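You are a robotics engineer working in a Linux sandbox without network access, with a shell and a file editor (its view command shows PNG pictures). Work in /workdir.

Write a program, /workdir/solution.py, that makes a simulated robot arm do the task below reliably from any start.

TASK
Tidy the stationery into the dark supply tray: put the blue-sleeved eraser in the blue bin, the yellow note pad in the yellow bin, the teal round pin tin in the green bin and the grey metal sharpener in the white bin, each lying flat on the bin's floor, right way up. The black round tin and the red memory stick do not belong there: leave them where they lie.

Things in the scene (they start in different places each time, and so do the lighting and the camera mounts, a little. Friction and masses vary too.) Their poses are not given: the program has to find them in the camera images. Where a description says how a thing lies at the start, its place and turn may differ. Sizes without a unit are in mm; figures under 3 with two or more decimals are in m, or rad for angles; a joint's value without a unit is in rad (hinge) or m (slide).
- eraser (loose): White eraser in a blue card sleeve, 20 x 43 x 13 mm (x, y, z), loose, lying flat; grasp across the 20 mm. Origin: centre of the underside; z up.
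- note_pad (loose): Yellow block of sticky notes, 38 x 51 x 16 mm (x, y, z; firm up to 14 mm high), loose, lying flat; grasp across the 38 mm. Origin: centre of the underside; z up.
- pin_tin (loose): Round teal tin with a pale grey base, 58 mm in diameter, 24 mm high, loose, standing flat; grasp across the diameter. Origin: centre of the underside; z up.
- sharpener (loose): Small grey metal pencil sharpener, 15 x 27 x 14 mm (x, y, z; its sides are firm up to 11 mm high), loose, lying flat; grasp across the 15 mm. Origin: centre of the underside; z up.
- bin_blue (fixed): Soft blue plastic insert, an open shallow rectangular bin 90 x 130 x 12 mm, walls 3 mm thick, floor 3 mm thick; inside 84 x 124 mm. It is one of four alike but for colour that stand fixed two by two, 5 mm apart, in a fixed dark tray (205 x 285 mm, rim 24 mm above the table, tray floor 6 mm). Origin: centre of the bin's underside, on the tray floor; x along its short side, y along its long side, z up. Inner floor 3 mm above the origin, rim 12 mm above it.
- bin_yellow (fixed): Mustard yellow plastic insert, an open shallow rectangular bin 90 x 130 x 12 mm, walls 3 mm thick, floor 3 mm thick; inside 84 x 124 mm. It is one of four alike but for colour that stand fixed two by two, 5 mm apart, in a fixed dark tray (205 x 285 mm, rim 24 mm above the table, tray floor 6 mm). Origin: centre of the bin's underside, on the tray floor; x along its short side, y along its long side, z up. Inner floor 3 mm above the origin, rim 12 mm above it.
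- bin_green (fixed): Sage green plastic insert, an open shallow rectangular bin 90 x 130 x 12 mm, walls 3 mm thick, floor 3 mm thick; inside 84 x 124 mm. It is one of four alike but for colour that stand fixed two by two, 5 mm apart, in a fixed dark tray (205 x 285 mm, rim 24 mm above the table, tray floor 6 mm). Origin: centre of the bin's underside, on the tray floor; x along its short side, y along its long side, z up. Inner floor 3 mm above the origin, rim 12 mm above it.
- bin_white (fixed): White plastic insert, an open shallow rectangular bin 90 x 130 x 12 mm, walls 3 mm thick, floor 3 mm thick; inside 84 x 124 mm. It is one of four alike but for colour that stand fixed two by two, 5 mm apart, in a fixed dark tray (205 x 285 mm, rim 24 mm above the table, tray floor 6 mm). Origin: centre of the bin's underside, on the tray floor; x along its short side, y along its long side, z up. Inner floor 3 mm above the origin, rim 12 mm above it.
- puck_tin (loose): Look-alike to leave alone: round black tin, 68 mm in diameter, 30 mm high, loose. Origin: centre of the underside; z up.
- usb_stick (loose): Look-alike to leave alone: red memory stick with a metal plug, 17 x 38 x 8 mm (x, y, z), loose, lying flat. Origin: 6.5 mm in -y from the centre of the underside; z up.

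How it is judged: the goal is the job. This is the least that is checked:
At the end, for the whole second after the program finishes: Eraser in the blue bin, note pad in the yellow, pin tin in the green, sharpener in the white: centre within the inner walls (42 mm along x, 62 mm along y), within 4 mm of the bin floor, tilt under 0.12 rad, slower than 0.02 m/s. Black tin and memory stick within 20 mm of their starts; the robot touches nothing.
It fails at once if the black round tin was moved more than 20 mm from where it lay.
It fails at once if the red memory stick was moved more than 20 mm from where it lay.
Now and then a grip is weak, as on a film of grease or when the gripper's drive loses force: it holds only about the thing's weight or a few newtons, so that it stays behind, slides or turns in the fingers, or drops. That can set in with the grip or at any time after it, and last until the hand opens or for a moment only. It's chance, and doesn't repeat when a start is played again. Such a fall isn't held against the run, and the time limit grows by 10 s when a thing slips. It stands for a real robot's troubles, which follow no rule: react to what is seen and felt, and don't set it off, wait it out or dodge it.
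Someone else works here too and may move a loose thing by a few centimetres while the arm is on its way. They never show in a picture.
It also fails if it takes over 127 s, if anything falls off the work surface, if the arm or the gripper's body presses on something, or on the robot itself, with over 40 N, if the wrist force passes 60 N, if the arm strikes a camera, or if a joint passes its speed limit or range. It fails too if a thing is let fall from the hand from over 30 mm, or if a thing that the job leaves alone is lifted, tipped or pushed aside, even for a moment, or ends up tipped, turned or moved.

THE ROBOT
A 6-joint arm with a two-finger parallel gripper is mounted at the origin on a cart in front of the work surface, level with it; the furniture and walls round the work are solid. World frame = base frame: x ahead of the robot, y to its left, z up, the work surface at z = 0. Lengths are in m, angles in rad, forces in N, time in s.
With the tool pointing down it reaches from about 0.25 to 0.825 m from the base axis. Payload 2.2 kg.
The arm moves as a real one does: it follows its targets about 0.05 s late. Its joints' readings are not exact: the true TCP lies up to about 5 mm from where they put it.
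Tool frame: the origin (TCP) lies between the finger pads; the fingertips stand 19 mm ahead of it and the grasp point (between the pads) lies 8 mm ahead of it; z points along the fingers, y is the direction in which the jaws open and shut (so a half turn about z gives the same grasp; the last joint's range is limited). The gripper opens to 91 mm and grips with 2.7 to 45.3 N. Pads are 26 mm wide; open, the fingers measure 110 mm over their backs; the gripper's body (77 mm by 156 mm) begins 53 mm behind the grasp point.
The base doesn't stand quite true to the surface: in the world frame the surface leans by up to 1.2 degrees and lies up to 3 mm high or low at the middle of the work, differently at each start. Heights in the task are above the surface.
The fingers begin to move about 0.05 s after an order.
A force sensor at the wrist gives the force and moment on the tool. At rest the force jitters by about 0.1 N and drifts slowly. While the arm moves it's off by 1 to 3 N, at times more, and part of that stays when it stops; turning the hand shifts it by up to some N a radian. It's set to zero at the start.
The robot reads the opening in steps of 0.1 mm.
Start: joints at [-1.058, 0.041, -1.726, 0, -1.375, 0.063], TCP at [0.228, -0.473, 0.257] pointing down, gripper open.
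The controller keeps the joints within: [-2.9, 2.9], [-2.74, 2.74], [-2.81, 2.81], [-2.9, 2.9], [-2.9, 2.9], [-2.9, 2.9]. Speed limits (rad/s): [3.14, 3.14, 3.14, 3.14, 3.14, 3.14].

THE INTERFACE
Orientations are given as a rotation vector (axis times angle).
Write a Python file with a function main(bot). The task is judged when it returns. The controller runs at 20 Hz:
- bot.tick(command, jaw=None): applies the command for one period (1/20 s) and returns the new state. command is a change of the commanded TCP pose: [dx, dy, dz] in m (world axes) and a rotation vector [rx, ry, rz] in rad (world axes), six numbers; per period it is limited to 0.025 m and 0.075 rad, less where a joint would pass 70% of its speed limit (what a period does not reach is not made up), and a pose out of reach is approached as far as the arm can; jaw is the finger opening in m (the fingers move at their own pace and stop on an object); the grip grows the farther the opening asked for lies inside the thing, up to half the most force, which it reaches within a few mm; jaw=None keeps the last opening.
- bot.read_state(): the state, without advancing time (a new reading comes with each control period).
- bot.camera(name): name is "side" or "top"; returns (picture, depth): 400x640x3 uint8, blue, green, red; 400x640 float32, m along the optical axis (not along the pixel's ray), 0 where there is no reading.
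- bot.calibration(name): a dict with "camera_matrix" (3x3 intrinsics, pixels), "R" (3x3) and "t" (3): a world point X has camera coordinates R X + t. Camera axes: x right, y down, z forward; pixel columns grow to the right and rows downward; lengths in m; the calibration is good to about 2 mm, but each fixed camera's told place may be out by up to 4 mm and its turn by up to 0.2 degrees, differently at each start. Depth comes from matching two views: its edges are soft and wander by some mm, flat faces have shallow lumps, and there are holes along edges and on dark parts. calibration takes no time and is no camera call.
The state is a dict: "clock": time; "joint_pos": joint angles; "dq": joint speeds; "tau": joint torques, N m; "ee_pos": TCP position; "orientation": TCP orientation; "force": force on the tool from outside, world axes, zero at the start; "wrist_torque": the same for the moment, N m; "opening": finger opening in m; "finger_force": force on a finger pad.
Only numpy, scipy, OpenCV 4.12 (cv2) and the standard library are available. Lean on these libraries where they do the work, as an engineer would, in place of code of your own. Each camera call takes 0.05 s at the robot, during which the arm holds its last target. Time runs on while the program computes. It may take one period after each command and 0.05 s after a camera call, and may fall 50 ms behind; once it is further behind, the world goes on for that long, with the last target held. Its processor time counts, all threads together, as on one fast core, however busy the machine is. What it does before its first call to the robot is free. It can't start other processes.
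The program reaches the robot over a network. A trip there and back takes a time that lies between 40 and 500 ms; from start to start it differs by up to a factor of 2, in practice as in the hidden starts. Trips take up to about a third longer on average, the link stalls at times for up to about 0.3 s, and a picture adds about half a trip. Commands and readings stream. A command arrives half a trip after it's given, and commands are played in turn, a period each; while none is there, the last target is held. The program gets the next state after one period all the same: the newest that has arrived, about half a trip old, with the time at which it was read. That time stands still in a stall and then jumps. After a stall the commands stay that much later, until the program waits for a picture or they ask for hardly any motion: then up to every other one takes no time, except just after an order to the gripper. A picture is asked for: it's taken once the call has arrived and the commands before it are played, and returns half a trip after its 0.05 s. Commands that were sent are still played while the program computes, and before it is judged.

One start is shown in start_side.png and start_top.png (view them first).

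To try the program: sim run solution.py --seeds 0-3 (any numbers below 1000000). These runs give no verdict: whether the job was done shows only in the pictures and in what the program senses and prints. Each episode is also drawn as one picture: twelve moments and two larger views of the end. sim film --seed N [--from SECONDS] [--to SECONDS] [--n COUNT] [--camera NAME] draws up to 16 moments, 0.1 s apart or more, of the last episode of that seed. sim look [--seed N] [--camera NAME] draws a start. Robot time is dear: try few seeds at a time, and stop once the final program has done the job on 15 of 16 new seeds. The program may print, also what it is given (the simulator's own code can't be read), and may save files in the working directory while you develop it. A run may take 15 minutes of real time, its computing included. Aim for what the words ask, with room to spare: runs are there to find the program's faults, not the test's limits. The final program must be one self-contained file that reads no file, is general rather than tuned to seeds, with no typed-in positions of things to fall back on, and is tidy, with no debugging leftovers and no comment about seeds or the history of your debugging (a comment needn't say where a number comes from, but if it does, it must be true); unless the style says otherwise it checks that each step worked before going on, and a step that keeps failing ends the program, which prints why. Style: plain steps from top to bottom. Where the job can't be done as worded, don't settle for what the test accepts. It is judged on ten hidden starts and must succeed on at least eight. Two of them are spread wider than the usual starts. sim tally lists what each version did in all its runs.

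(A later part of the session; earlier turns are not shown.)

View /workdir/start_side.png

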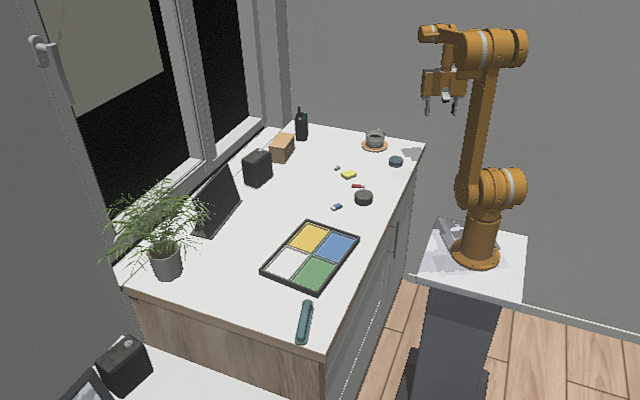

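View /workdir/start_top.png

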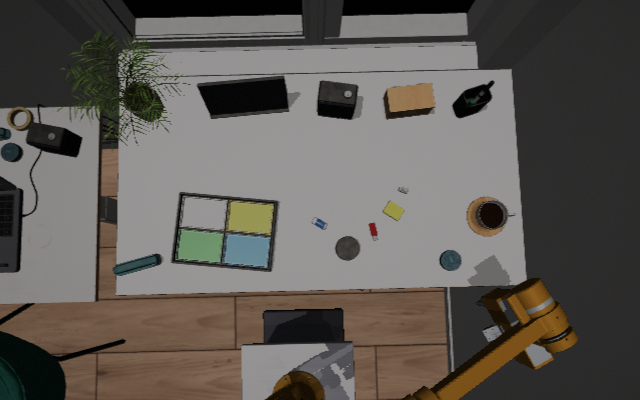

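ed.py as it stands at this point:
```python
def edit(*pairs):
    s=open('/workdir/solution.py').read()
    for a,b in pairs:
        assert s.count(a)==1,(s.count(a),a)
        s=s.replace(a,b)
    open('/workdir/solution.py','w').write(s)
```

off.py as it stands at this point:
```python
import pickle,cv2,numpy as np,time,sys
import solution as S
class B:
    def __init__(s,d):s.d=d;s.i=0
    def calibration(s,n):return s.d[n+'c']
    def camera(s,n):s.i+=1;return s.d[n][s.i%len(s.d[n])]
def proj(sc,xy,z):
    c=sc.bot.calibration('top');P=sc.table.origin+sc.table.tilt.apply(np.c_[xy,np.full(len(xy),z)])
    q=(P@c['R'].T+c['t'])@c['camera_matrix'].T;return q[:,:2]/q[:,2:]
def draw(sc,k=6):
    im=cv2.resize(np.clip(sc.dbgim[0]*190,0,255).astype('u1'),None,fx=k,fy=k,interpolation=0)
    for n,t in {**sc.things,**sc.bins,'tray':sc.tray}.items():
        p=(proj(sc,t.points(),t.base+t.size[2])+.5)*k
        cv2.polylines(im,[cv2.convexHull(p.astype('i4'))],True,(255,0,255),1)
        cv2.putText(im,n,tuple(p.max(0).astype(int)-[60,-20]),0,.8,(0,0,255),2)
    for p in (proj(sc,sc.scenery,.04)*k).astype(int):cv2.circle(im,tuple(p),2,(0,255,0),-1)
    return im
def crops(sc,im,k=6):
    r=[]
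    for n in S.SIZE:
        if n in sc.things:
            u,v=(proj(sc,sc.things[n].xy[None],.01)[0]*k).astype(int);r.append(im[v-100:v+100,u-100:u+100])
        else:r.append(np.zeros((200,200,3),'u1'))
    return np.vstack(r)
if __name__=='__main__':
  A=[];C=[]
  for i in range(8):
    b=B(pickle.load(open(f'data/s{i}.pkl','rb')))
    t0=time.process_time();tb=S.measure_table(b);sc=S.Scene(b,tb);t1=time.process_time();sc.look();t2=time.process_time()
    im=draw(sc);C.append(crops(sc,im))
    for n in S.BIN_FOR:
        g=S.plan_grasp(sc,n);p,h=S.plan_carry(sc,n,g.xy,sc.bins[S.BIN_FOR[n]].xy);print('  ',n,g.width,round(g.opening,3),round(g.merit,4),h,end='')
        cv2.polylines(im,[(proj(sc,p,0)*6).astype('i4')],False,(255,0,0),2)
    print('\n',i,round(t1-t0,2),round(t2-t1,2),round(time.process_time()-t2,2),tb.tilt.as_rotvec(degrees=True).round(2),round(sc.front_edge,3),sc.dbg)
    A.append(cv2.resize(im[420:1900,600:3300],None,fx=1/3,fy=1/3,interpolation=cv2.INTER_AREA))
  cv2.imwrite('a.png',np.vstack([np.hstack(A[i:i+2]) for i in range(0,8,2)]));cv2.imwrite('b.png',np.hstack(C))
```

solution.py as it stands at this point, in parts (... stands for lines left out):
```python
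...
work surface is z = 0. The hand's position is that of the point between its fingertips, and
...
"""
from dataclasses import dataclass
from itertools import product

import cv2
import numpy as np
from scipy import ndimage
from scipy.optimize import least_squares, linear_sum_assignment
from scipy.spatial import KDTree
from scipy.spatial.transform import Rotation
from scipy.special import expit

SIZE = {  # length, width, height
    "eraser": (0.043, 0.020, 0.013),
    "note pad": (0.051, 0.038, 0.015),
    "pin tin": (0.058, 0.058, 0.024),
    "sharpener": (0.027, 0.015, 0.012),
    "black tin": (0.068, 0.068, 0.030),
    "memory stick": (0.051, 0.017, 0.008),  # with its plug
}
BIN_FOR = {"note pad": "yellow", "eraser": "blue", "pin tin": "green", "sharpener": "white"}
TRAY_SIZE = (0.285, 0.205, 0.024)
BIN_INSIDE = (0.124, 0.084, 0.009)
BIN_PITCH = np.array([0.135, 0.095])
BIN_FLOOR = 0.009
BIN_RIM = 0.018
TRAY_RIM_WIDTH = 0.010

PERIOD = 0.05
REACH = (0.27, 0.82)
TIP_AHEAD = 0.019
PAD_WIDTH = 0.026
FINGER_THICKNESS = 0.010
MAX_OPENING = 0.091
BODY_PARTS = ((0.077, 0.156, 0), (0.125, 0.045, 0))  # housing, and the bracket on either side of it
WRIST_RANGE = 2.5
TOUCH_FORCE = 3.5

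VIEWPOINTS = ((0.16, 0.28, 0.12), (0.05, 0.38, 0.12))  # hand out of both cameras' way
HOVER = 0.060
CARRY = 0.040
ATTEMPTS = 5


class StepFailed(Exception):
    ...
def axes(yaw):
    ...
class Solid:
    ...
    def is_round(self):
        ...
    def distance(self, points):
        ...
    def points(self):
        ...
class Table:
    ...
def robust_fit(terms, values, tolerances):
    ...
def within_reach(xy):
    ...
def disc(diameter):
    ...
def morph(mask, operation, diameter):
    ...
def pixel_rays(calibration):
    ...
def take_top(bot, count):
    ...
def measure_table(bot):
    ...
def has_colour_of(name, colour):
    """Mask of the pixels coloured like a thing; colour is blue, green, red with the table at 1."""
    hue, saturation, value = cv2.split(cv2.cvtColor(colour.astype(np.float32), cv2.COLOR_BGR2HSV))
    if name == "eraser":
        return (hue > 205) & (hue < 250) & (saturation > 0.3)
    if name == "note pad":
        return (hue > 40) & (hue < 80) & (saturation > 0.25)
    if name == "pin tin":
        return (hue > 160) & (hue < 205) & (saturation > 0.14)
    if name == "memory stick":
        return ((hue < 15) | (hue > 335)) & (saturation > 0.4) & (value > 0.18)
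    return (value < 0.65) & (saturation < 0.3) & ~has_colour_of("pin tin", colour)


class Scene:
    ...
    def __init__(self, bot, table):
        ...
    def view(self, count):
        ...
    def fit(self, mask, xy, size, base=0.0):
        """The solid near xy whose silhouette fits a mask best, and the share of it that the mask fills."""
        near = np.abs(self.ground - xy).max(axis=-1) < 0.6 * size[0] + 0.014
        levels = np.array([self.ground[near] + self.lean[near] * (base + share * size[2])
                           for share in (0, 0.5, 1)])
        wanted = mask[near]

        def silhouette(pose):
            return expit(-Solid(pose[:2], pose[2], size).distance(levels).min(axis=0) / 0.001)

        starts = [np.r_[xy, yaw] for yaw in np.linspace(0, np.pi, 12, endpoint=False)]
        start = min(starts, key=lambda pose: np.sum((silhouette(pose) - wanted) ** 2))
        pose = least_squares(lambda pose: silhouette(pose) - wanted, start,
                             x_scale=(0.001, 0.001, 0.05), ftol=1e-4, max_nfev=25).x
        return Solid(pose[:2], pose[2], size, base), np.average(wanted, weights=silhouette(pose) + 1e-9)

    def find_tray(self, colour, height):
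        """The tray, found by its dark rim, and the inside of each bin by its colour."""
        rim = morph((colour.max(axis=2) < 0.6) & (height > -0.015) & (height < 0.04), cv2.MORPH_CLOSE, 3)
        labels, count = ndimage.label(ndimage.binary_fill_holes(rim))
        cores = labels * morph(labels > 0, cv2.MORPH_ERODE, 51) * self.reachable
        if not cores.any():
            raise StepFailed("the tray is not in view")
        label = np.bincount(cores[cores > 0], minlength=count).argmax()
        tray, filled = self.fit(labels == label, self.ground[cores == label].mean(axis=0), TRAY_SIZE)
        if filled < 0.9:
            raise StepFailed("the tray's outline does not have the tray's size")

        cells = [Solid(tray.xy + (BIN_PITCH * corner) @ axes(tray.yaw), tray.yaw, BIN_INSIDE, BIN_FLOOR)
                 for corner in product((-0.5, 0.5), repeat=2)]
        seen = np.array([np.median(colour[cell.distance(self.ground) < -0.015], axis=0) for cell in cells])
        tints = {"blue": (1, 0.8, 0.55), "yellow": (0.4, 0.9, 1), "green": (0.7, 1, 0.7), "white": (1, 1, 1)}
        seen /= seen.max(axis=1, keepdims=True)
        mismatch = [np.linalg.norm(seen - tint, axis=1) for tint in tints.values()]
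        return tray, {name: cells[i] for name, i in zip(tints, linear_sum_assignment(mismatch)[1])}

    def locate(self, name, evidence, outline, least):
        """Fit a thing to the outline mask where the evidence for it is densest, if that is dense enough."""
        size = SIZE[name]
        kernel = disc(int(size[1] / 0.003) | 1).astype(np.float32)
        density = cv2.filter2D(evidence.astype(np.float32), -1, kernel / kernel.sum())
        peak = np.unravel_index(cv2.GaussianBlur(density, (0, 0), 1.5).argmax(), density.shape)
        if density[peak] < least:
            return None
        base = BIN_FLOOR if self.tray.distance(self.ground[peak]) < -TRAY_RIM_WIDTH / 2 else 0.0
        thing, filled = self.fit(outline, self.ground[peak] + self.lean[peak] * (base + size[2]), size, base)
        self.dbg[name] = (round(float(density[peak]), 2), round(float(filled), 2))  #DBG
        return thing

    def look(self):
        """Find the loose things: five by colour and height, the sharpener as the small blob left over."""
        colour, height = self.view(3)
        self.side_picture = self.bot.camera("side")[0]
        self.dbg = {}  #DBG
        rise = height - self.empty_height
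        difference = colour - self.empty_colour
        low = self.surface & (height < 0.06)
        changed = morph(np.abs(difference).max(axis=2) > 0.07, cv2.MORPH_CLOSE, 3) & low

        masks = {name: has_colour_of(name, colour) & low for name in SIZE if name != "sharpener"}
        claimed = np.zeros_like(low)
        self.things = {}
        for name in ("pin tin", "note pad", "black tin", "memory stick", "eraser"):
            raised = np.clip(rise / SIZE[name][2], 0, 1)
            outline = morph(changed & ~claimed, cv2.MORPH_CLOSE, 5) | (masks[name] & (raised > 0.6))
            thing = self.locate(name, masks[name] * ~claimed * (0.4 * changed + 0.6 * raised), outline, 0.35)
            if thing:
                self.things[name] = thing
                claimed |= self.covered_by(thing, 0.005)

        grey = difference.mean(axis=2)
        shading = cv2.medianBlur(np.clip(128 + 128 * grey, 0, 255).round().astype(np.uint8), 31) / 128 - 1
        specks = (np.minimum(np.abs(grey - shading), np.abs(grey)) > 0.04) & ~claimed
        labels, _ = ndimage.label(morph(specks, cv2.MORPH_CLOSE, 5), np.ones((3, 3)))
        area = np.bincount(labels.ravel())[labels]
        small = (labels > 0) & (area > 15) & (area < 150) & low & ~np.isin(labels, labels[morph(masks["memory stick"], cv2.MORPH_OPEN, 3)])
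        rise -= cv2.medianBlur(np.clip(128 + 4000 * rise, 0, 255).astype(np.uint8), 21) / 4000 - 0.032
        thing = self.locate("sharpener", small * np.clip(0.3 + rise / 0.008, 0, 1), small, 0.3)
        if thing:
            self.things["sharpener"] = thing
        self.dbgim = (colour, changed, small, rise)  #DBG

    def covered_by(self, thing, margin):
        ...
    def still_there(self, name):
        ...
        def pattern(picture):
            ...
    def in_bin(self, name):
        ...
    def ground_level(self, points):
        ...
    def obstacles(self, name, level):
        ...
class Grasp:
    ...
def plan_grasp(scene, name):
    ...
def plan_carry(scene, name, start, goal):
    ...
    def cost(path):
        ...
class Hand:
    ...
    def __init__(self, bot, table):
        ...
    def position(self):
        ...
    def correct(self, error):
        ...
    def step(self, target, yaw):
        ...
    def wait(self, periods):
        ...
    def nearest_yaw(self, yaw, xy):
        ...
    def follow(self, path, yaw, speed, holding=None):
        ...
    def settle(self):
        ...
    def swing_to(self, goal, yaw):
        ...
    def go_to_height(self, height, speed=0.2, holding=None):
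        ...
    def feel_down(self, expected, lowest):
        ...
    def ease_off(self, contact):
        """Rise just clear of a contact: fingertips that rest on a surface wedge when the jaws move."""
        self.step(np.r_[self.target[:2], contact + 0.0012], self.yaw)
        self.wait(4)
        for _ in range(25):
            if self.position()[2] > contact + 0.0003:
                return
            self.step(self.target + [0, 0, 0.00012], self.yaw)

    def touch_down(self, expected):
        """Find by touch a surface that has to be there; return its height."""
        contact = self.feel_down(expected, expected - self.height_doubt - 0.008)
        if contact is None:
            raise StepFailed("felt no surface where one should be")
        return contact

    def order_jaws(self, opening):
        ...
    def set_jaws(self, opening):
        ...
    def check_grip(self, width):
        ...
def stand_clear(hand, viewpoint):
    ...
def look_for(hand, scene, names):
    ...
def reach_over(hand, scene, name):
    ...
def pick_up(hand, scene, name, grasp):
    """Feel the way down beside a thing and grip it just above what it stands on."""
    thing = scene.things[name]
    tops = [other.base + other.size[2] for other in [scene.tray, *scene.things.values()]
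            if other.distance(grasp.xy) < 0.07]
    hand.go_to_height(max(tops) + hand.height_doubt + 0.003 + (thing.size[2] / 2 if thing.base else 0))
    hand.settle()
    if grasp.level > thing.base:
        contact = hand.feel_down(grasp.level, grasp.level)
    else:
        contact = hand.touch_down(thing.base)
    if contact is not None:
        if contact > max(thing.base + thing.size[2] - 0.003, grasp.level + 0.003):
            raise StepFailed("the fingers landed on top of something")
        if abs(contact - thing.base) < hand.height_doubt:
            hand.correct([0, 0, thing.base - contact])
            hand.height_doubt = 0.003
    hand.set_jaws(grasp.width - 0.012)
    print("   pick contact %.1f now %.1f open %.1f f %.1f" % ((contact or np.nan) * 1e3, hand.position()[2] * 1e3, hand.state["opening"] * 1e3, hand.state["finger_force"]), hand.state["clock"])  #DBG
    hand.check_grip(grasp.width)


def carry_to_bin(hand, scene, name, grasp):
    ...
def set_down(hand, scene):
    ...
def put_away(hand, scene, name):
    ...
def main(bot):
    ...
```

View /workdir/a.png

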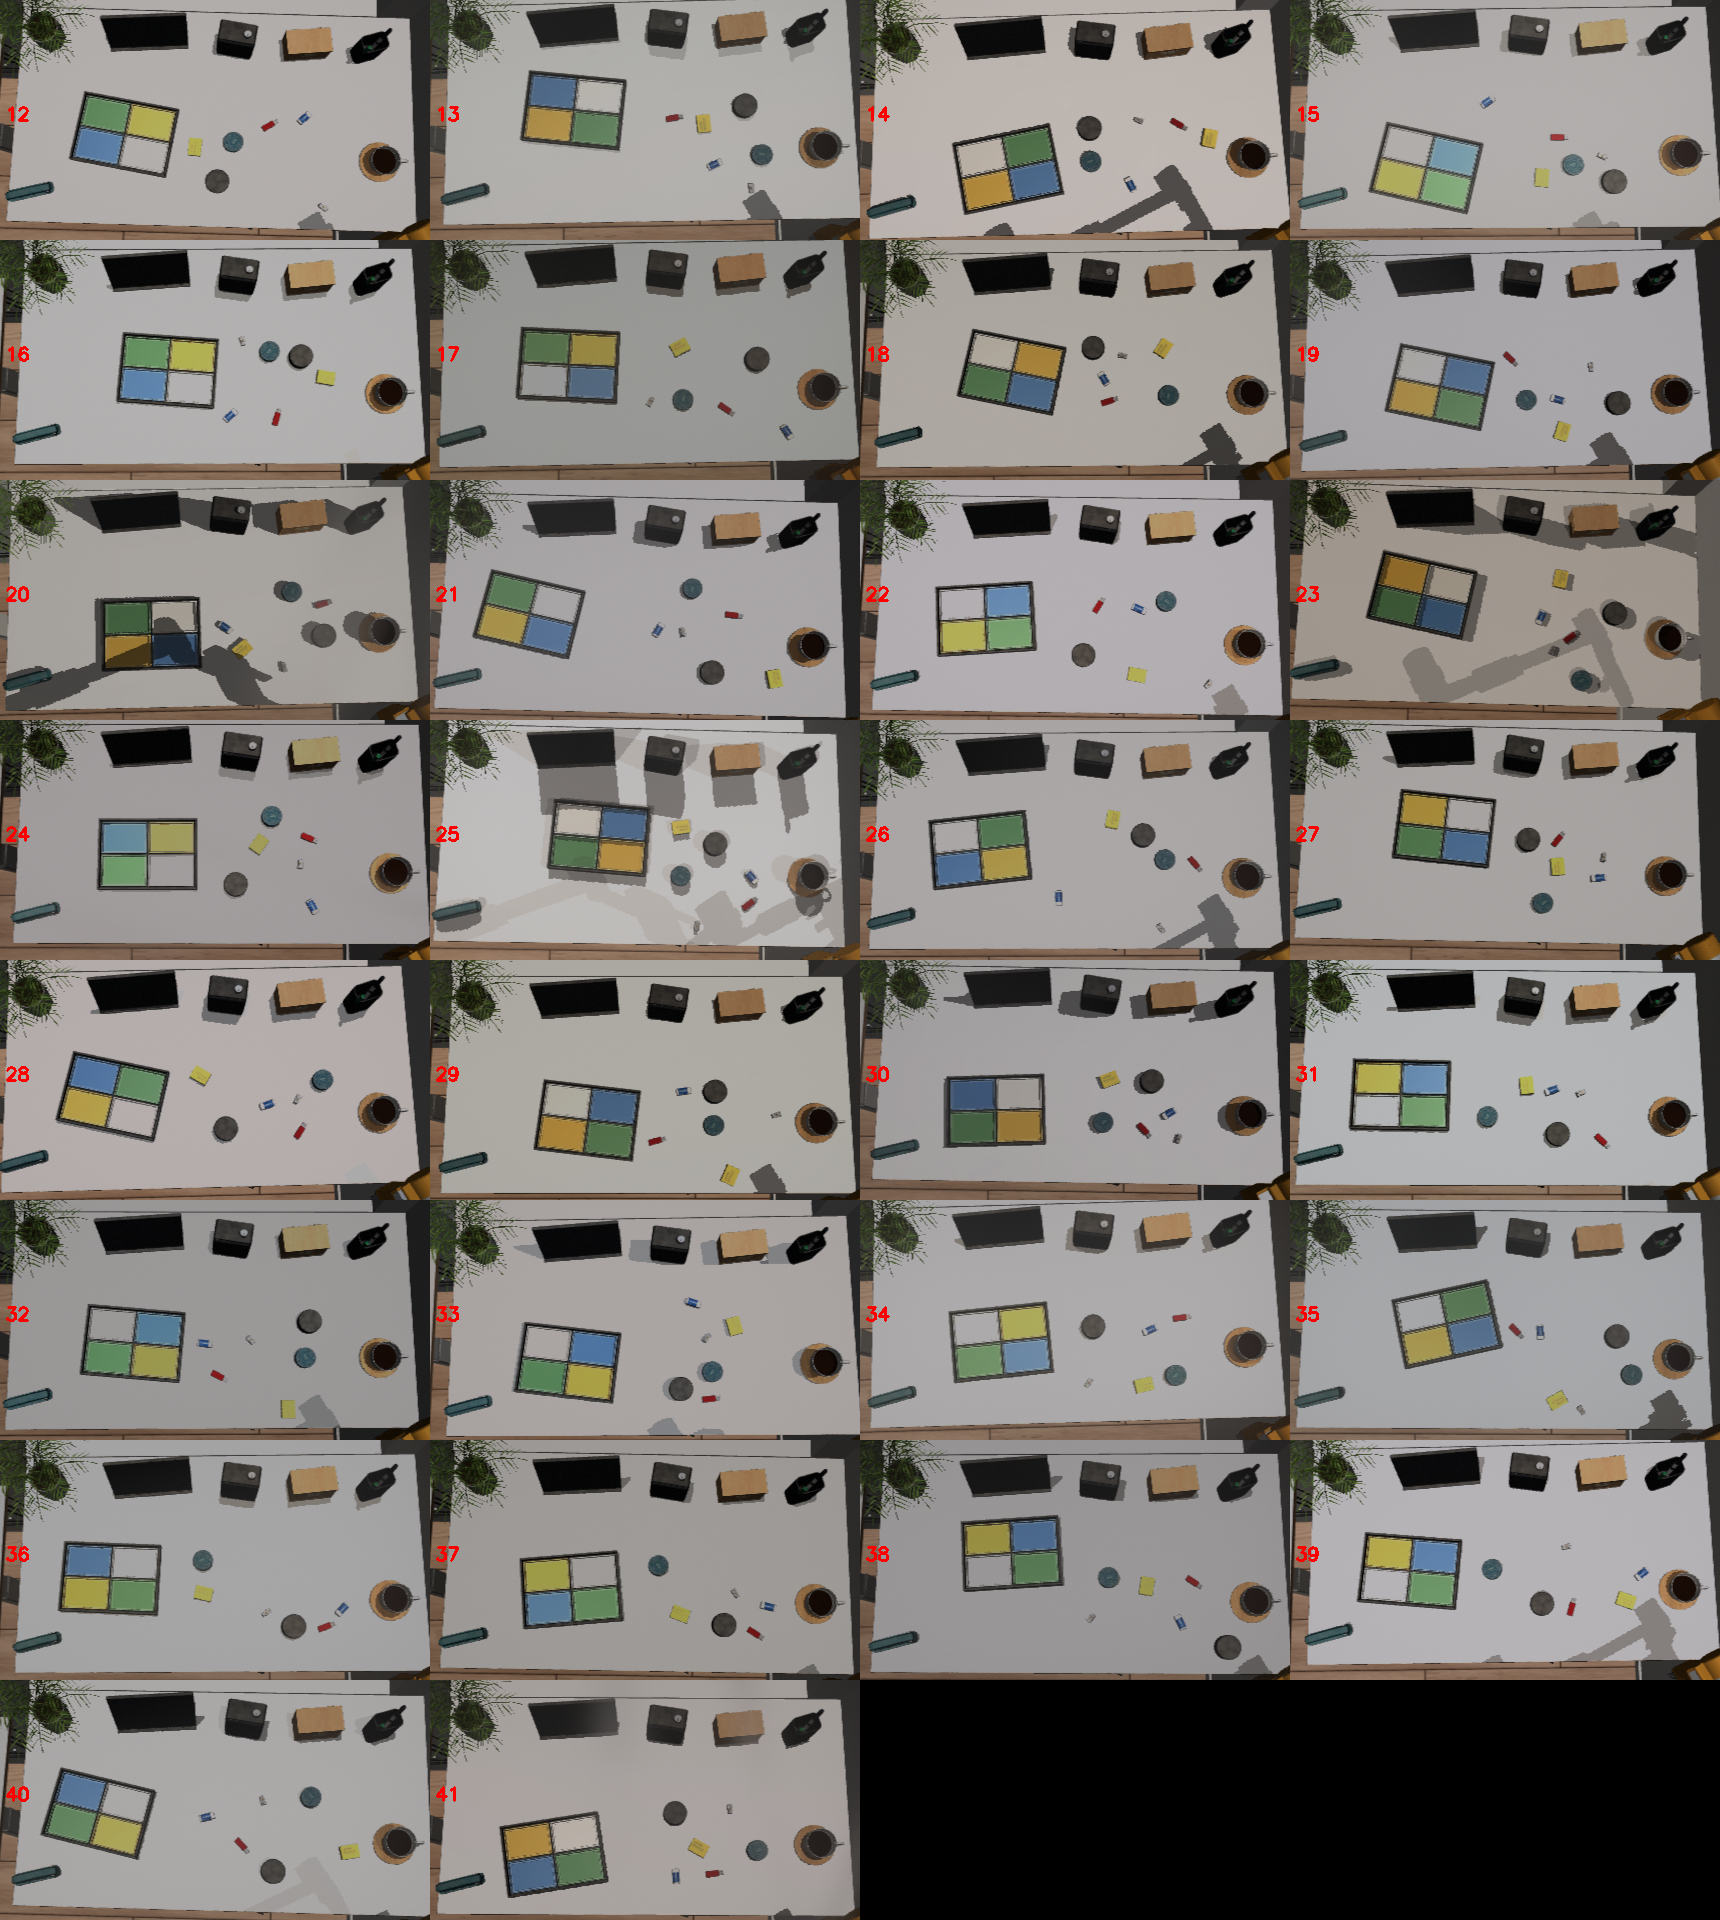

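```bash
cd /workdir; python3 - <<'E'
from ed import edit
s=open('solution.py').read()
def between(a,b): 
    i=s.index(a);return s[i:s.index(b,i)]
edit(
("(hue < 250) & (saturation > 0.3)","(hue < 250) & (saturation > 0.2)"),
("(hue < 80) & (saturation > 0.25)","(hue < 80) & (saturation > 0.22)"),
("(hue > 160) & (hue < 205) & (saturation > 0.14)","(hue > 155) & (hue < 210) & (saturation > 0.1)"),
("(saturation > 0.4) & (value > 0.18)","(saturation > 0.22) & (value > 0.15)"),
("(value < 0.65) & (saturation < 0.3) & ~has_colour_of(\"pin tin\", colour)","(value < 0.85) & (saturation < 0.35)"),
('''"""The solid near xy whose silhouette fits a mask best, and the share of it that the mask fills."""''','''"""The solid near xy whose silhouette best fits a mask of likelihoods, and how well that fills it."""'''),
(between("    def find_tray","    def locate"),'''    def find_tray(self, colour, height):
        """The tray and the inside of each bin: roughly by height, then exactly by the bins' colours."""
        labels, _ = ndimage.label(morph(morph((height > 0.005) & (height < 0.04), cv2.MORPH_CLOSE, 3), cv2.MORPH_OPEN, 9))
        vivid = (colour.min(axis=2) < 0.85 * colour.max(axis=2)) & self.reachable
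        slab = labels == np.bincount(labels[vivid & (labels > 0)], minlength=1).argmax()
        tray, filled = self.fit(slab, np.median(self.ground[slab], axis=0), TRAY_SIZE)
        if labels[slab][0] == 0 or filled < 0.75:
            raise StepFailed("the tray is not in view")

        offsets = BIN_PITCH * list(product((-0.5, 0.5), repeat=2))
        spots = self.ground + self.lean * (BIN_FLOOR + BIN_RIM) / 2
        depths = [-Solid(tray.xy + offset @ axes(tray.yaw), tray.yaw, BIN_INSIDE).distance(spots) for offset in offsets]
        tint = colour / (colour.max(axis=2, keepdims=True) + 0.01)
        seen = np.array([np.median(tint[depth > 0.015], axis=0) for depth in depths])
        cells = dict(zip(BIN_TINT, linear_sum_assignment(cdist(list(BIN_TINT.values()), seen))[1]))

        coloured = [cell for name, cell in cells.items() if name != "white"]
        centres = []
        for cell in coloured:
            alike = np.linalg.norm(tint - seen[cell], axis=2) < 0.5 * np.linalg.norm(1 - seen[cell])
            patch = morph(alike & (depths[cell] > -0.012), cv2.MORPH_OPEN, 3)
            centres.append(spots[patch].mean(axis=0))
        model, centres = offsets[coloured], np.array(centres)
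        turn = orthogonal_procrustes(model - model.mean(axis=0), centres - centres.mean(axis=0))[0]
        print("   tray", round(filled, 2), ((centres.mean(axis=0) - model.mean(axis=0) @ turn - tray.xy) * 1e3).round(1), round(np.degrees(np.sin(np.arctan2(turn[0, 1], turn[0, 0]) - tray.yaw)), 1))  #DBG
        tray = Solid(centres.mean(axis=0) - model.mean(axis=0) @ turn, np.arctan2(turn[0, 1], turn[0, 0]), TRAY_SIZE)
        return tray, {name: Solid(tray.xy + offsets[cell] @ turn, tray.yaw, BIN_INSIDE, BIN_FLOOR)
                      for name, cell in cells.items()}

'''),
("from scipy.optimize","from scipy.linalg import orthogonal_procrustes\nfrom scipy.optimize"),
("from scipy.spatial.transform","from scipy.spatial.distance import cdist\nfrom scipy.spatial.transform"),
("TRAY_SIZE = (",'BIN_TINT = {"blue": (1, 0.8, 0.55), "yellow": (0.4, 0.9, 1), "green": (0.7, 1, 0.7), "white": (1, 1, 1)}\nTRAY_SIZE = ('),
(between("        self.dbg[name]","        return thing"),'''        self.dbg[name] = (round(float(density[peak]), 2), round(float(density[np.linalg.norm(self.ground - self.ground[peak], axis=2) > size[0]].max()), 2))  #DBG
'''),
("thing, filled = self.fit(outline","thing, _ = self.fit(outline"),
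(between("        difference = colour","        self.dbgim"),'''        change = np.log((colour + 0.05) / (self.empty_colour + 0.05)).astype(np.float32)
        tinted = np.ptp(change, axis=2) > 0.12  # a shadow darkens the three channels alike
        grey = change.mean(axis=2)
        detail = cv2.morphologyEx(np.minimum(grey, 0), cv2.MORPH_BLACKHAT, disc(17)) + np.maximum(grey, 0)
        specks = morph(detail > 0.05, cv2.MORPH_CLOSE, 5)

        free = self.surface & (height < 0.06)
        self.things = {}
        for name in ("pin tin", "note pad", "black tin", "memory stick", "eraser"):
            coloured = has_colour_of(name, colour) & free
            raised = np.clip(rise / SIZE[name][2], 0, 1)
            marked = raised > 0.5 if name == "black tin" else tinted
            sure = coloured & (marked | (raised > 0.6))
            if name in ("eraser", "memory stick"):  # their pale ends show only as specks
                outline = np.maximum(morph(sure, cv2.MORPH_CLOSE, 3), 0.7 * (specks & free))
            else:
                outline = np.maximum(sure, 0.45 * (grey < -0.1))
            thing = self.locate(name, coloured * (0.4 * marked + 0.6 * raised), outline, LEAST_EVIDENCE[name])
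            if thing:
                self.things[name] = thing
                free &= ~self.covered_by(thing, 0.005)

        free &= ~morph(morph(has_colour_of("memory stick", colour), cv2.MORPH_OPEN, 3), cv2.MORPH_DILATE, 5)
        level = free & ~morph(specks, cv2.MORPH_DILATE, 3) & (np.abs(rise) < 0.007)
        lumps = cv2.GaussianBlur(rise * level, (0, 0), 4) / (cv2.GaussianBlur(level * 1.0, (0, 0), 4) + 0.01)
        evidence = (specks & free) * np.clip((rise - lumps) / 0.008, 0, 1)
        thing = self.locate("sharpener", evidence, specks & free, LEAST_EVIDENCE["sharpener"])
        if thing:
            self.things["sharpener"] = thing
'''),
("(colour, changed, small, rise)","(colour, specks, free, rise)"),
("BIN_FOR = {",'''LEAST_EVIDENCE = {"eraser": 0.35, "note pad": 0.35, "pin tin": 0.6, "sharpener": 0.35, "black tin": 0.6,
                  "memory stick": 0.3}
BIN_FOR = {'''),
(between("        self.step(np.r_[self.target[:2], contact + 0.0012]","    def touch_down"),'''        for lift in (0.005, 0.005, 0.0015):  # the brief excess frees the joints from static friction
            self.step(np.r_[self.target[:2], contact + lift], self.yaw)

'''),
("    hand.set_jaws(grasp.width - 0.012)\n","""    hand.set_jaws(grasp.width - SQUEEZE)
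    if hand.state["opening"] > grasp.width + 0.0015:  # caught by its corners: a second bite squares it
        hand.set_jaws(min(hand.state["opening"] + 0.008, grasp.opening))
        hand.set_jaws(grasp.width - SQUEEZE)
"""),
("TOUCH_FORCE = 3.5\n","TOUCH_FORCE = 3.5\nSQUEEZE = 0.012\n"),
)
E
cat > off2.py <<'E'
import pickle,cv2,numpy as np,time,solution as S,off
C=[];A={}
for i in [*range(8),*range(12,42)]:
    b=off.B(pickle.load(open(f'data/s{i}.pkl','rb')))
    t0=time.process_time();sc=S.Scene(b,S.measure_table(b));t1=time.process_time();sc.look()
    print(i,'%.2f %.2f'%(t1-t0,time.process_time()-t1),*[f'{n[:5]} {v}' for n,v in sc.dbg.items()])
    im=off.draw(sc);c=off.crops(sc,im);cv2.putText(c,str(i),(5,25),0,1,(255,0,0),2);C.append(c)
    A[i]=cv2.resize(im[700:1900,800:3200],None,fx=.4,fy=.4,interpolation=cv2.INTER_AREA)
C+=[C[0]*0]
cv2.imwrite('b.png',cv2.resize(np.vstack([np.hstack(C[i:i+13]) for i in(0,13,26)]),None,fx=.56,fy=.56,interpolation=cv2.INTER_AREA))
cv2.imwrite('a.png',np.vstack([np.hstack([A[a],A[b]]) for a,b in((20,23),(25,35))]))
E
sed -i '/cv2.putText(im,n,/s/^        /        if n in sc.bins:/' off.py
OMP_NUM_THREADS=1 OPENBLAS_NUM_THREADS=1 python3 off2.py | paste - -
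```

View /workdir/a.png

View /workdir/b.png

```text
   tray 1.0 [1.9 1.1] 0.3	0 0.21 0.26 pin t (0.95, 0.73) note  (0.94, 0.02) black (0.97, 0.34) memor (0.88, 0.0) erase (0.82, 0.03) sharp (1.0, 1.0)
   tray 1.0 [0.6 2.3] 0.4	1 0.23 0.24 pin t (0.9, 0.71) note  (0.98, 0.01) black (0.95, 0.3) memor (0.99, 0.0) erase (0.81, 0.04) sharp (1.0, 1.0)
   tray 1.0 [1.  2.3] -0.7	2 0.22 0.24 pin t (0.86, 0.65) note  (0.99, 0.02) black (0.93, 0.32) memor (1.0, 0.0) erase (0.97, 0.04) sharp (1.0, 1.0)
   tray 1.0 [-0.9  2.3] -0.3	3 0.21 0.23 pin t (0.97, 0.65) note  (0.99, 0.01) black (0.96, 0.25) memor (0.91, 0.0) erase (0.93, 0.03) sharp (1.0, 1.0)
   tray 1.0 [-1.   0.8] 1.1	4 0.20 0.24 pin t (0.96, 0.7) note  (0.97, 0.03) black (0.91, 0.39) memor (0.93, 0.0) erase (0.91, 0.02) sharp (1.0, 1.0)
   tray 0.99 [1.6 3.3] -0.6	5 0.19 0.23 pin t (0.95, 0.64) note  (0.97, 0.01) black (0.95, 0.34) memor (0.57, 0.0) erase (0.96, 0.02) sharp (1.0, 1.0)
   tray 1.0 [-0.5  3.3] -0.1	6 0.19 0.22 pin t (0.89, 0.68) note  (0.96, 0.02) black (0.92, 0.39) memor (0.99, 0.0) erase (0.92, 0.05) sharp (1.0, 1.0)
   tray 1.0 [-0.4  0.8] -0.2	7 0.22 0.23 pin t (0.96, 0.72) note  (0.95, 0.03) black (0.94, 0.31) memor (0.99, 0.0) erase (0.87, 0.03) sharp (1.0, 1.0)
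   tray 1.0 [1.  1.2] 0.5	12 0.20 0.25 pin t (0.96, 0.68) note  (0.95, 0.01) black (0.92, 0.25) memor (0.99, 0.0) erase (0.94, 0.04) sharp (1.0, 1.0)
   tray 1.0 [-1.2  2.1] -0.5	13 0.21 0.24 pin t (0.94, 0.69) note  (0.9, 0.02) black (0.95, 0.55) memor (0.99, 0.0) erase (0.84, 0.04) sharp (1.0, 1.0)
   tray 1.0 [0.7 2.5] -0.4	14 0.23 0.24 pin t (0.9, 0.65) note  (0.93, 0.03) black (0.96, 0.29) memor (0.98, 0.0) erase (0.84, 0.02) sharp (1.0, 1.0)
   tray 1.0 [-0.3  3.6] -0.1	15 0.19 0.23 pin t (0.94, 0.71) note  (0.92, 0.01) black (0.98, 0.58) memor (1.0, 0.0) erase (0.82, 0.01) sharp (1.0, 1.0)
   tray 1.0 [-0.8  2. ] 0.8	16 0.20 0.24 pin t (0.96, 0.71) note  (0.97, 0.01) black (0.91, 0.38) memor (0.96, 0.0) erase (0.94, 0.04) sharp (1.0, 1.0)
   tray 1.0 [0.1 1.5] 0.6	17 0.19 0.24 pin t (0.84, 0.58) note  (0.89, 0.02) black (0.9, 0.53) memor (0.95, 0.0) erase (0.88, 0.05) sharp (1.0, 1.0)
   tray 0.99 [-0.3  0.7] -0.5	18 0.20 0.22 pin t (0.95, 0.66) note  (0.9, 0.01) black (0.92, 0.23) memor (0.95, 0.0) erase (0.82, 0.04) sharp (1.0, 1.0)
   tray 0.99 [0.5 1.4] 0.5	19 0.19 0.23 pin t (0.94, 0.68) note  (0.97, 0.03) black (0.95, 0.53) memor (0.85, 0.0) erase (0.9, 0.05) sharp (1.0, 1.0)
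   tray 1.0 [0.9 1.5] 0.7	20 0.17 0.23 pin t (0.94, 0.66) note  (0.96, 0.01) black (0.95, 0.29) memor (0.66, 0.0) erase (0.93, 0.02) sharp (1.0, 1.0)
   tray 1.0 [1.7 1.1] 0.3	21 0.19 0.23 pin t (0.9, 0.58) note  (0.97, 0.02) black (0.93, 0.46) memor (0.9, 0.0) erase (0.81, 0.03) sharp (1.0, 1.0)
   tray 1.0 [-0.  -0.1] 0.5	22 0.21 0.23 pin t (0.93, 0.66) note  (0.99, 0.02) black (0.95, 0.37) memor (0.97, 0.0) erase (0.92, 0.02) sharp (1.0, 1.0)
   tray 1.0 [-0.2  1.2] 0.1	23 0.19 0.23 pin t (0.94, 0.71) note  (0.95, 0.02) black (0.92, 0.31) memor (0.85, 0.0) erase (0.92, 0.04) sharp (1.0, 1.0)
   tray 1.0 [2.6 3.4] -1.1	24 0.18 0.23 pin t (0.96, 0.68) note  (0.97, 0.02) black (0.94, 0.57) memor (0.99, 0.0) erase (0.79, 0.01) sharp (1.0, 1.0)
   tray 1.0 [0.7 1.2] 1.0	25 0.19 0.24 pin t (0.94, 0.59) note  (0.96, 0.01) black (0.88, 0.49) memor (1.0, 0.0) erase (0.91, 0.02) sharp (1.0, 1.0)
   tray 1.0 [-0.1  1.7] 0.4	26 0.19 0.23 pin t (0.95, 0.71) note  (0.88, 0.04) black (0.92, 0.39) memor (0.97, 0.0) erase (0.85, 0.03) sharp (1.0, 1.0)
   tray 0.99 [-1.2  0. ] 0.2	27 0.19 0.23 pin t (0.92, 0.66) note  (0.94, 0.03) black (0.91, 0.3) memor (0.96, 0.0) erase (0.91, 0.02) sharp (1.0, 1.0)
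   tray 1.0 [0.1 1. ] -0.5	28 0.19 0.23 pin t (0.96, 0.71) note  (0.9, 0.01) black (0.95, 0.17) memor (0.72, 0.0) erase (0.81, 0.02) sharp (1.0, 1.0)
   tray 0.99 [-0.7  0.9] 0.0	29 0.20 0.23 pin t (0.94, 0.7) note  (0.97, 0.01) black (0.93, 0.34) memor (0.98, 0.0) erase (0.97, 0.03) sharp (1.0, 1.0)
   tray 0.99 [-1.8  0.6] -0.4	30 0.18 0.24 pin t (0.93, 0.68) note  (0.91, 0.03) black (0.96, 0.51) memor (0.92, 0.0) erase (0.89, 0.03) sharp (1.0, 1.0)
   tray 1.0 [1.1 0.3] -0.6	31 0.20 0.23 pin t (0.9, 0.69) note  (0.9, 0.03) black (0.94, 0.37) memor (0.74, 0.0) erase (0.85, 0.03) sharp (1.0, 1.0)
   tray 1.0 [0.3 1.4] 0.1	32 0.23 0.23 pin t (0.96, 0.71) note  (0.93, 0.01) black (0.95, 0.23) memor (0.84, 0.0) erase (0.82, 0.0) sharp (1.0, 1.0)
   tray 1.0 [-0.3  1.7] 0.0	33 0.21 0.23 pin t (0.94, 0.71) note  (0.91, 0.02) black (0.93, 0.11) memor (1.0, 0.0) erase (0.86, 0.01) sharp (1.0, 1.0)
   tray 1.0 [0.4 2.1] 0.3	34 0.19 0.22 pin t (0.95, 0.61) note  (0.92, 0.02) black (0.88, 0.52) memor (1.0, 0.0) erase (0.78, 0.03) sharp (1.0, 1.0)
   tray 1.0 [-1.4  1.9] -0.1	35 0.18 0.23 pin t (0.91, 0.65) note  (0.9, 0.02) black (0.93, 0.53) memor (0.84, 0.0) erase (0.79, 0.03) sharp (1.0, 1.0)
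   tray 1.0 [-1.7  1.1] -0.3	36 0.20 0.24 pin t (0.91, 0.71) note  (0.98, 0.01) black (0.96, 0.52) memor (1.0, 0.0) erase (0.95, 0.03) sharp (1.0, 1.0)
   tray 1.0 [-0.6  1.8] 0.6	37 0.20 0.23 pin t (0.93, 0.72) note  (0.98, 0.02) black (0.94, 0.32) memor (0.92, 0.0) erase (0.92, 0.02) sharp (1.0, 1.0)
   tray 1.0 [-0.6  1.9] -0.6	38 0.19 0.25 pin t (0.95, 0.58) note  (0.98, 0.03) black (0.98, 0.43) memor (0.92, 0.0) erase (0.88, 0.04) sharp (1.0, 1.0)
   tray 1.0 [0.7 1.1] -0.5	39 0.21 0.24 pin t (0.9, 0.69) note  (0.96, 0.02) black (0.93, 0.38) memor (0.92, 0.0) erase (0.91, 0.03) sharp (1.0, 1.0)
   tray 1.0 [-1.5  1.8] 0.1	40 0.20 0.25 pin t (0.96, 0.7) note  (0.86, 0.03) black (0.96, 0.52) memor (0.89, 0.0) erase (0.76, 0.02) sharp (1.0, 1.0)
   tray 1.0 [-0.5  1.3] -0.3	41 0.22 0.24 pin t (0.95, 0.68) note  (0.93, 0.01) black (0.91, 0.28) memor (0.99, 0.0) erase (0.88, 0.03) sharp (1.0, 1.0)
```

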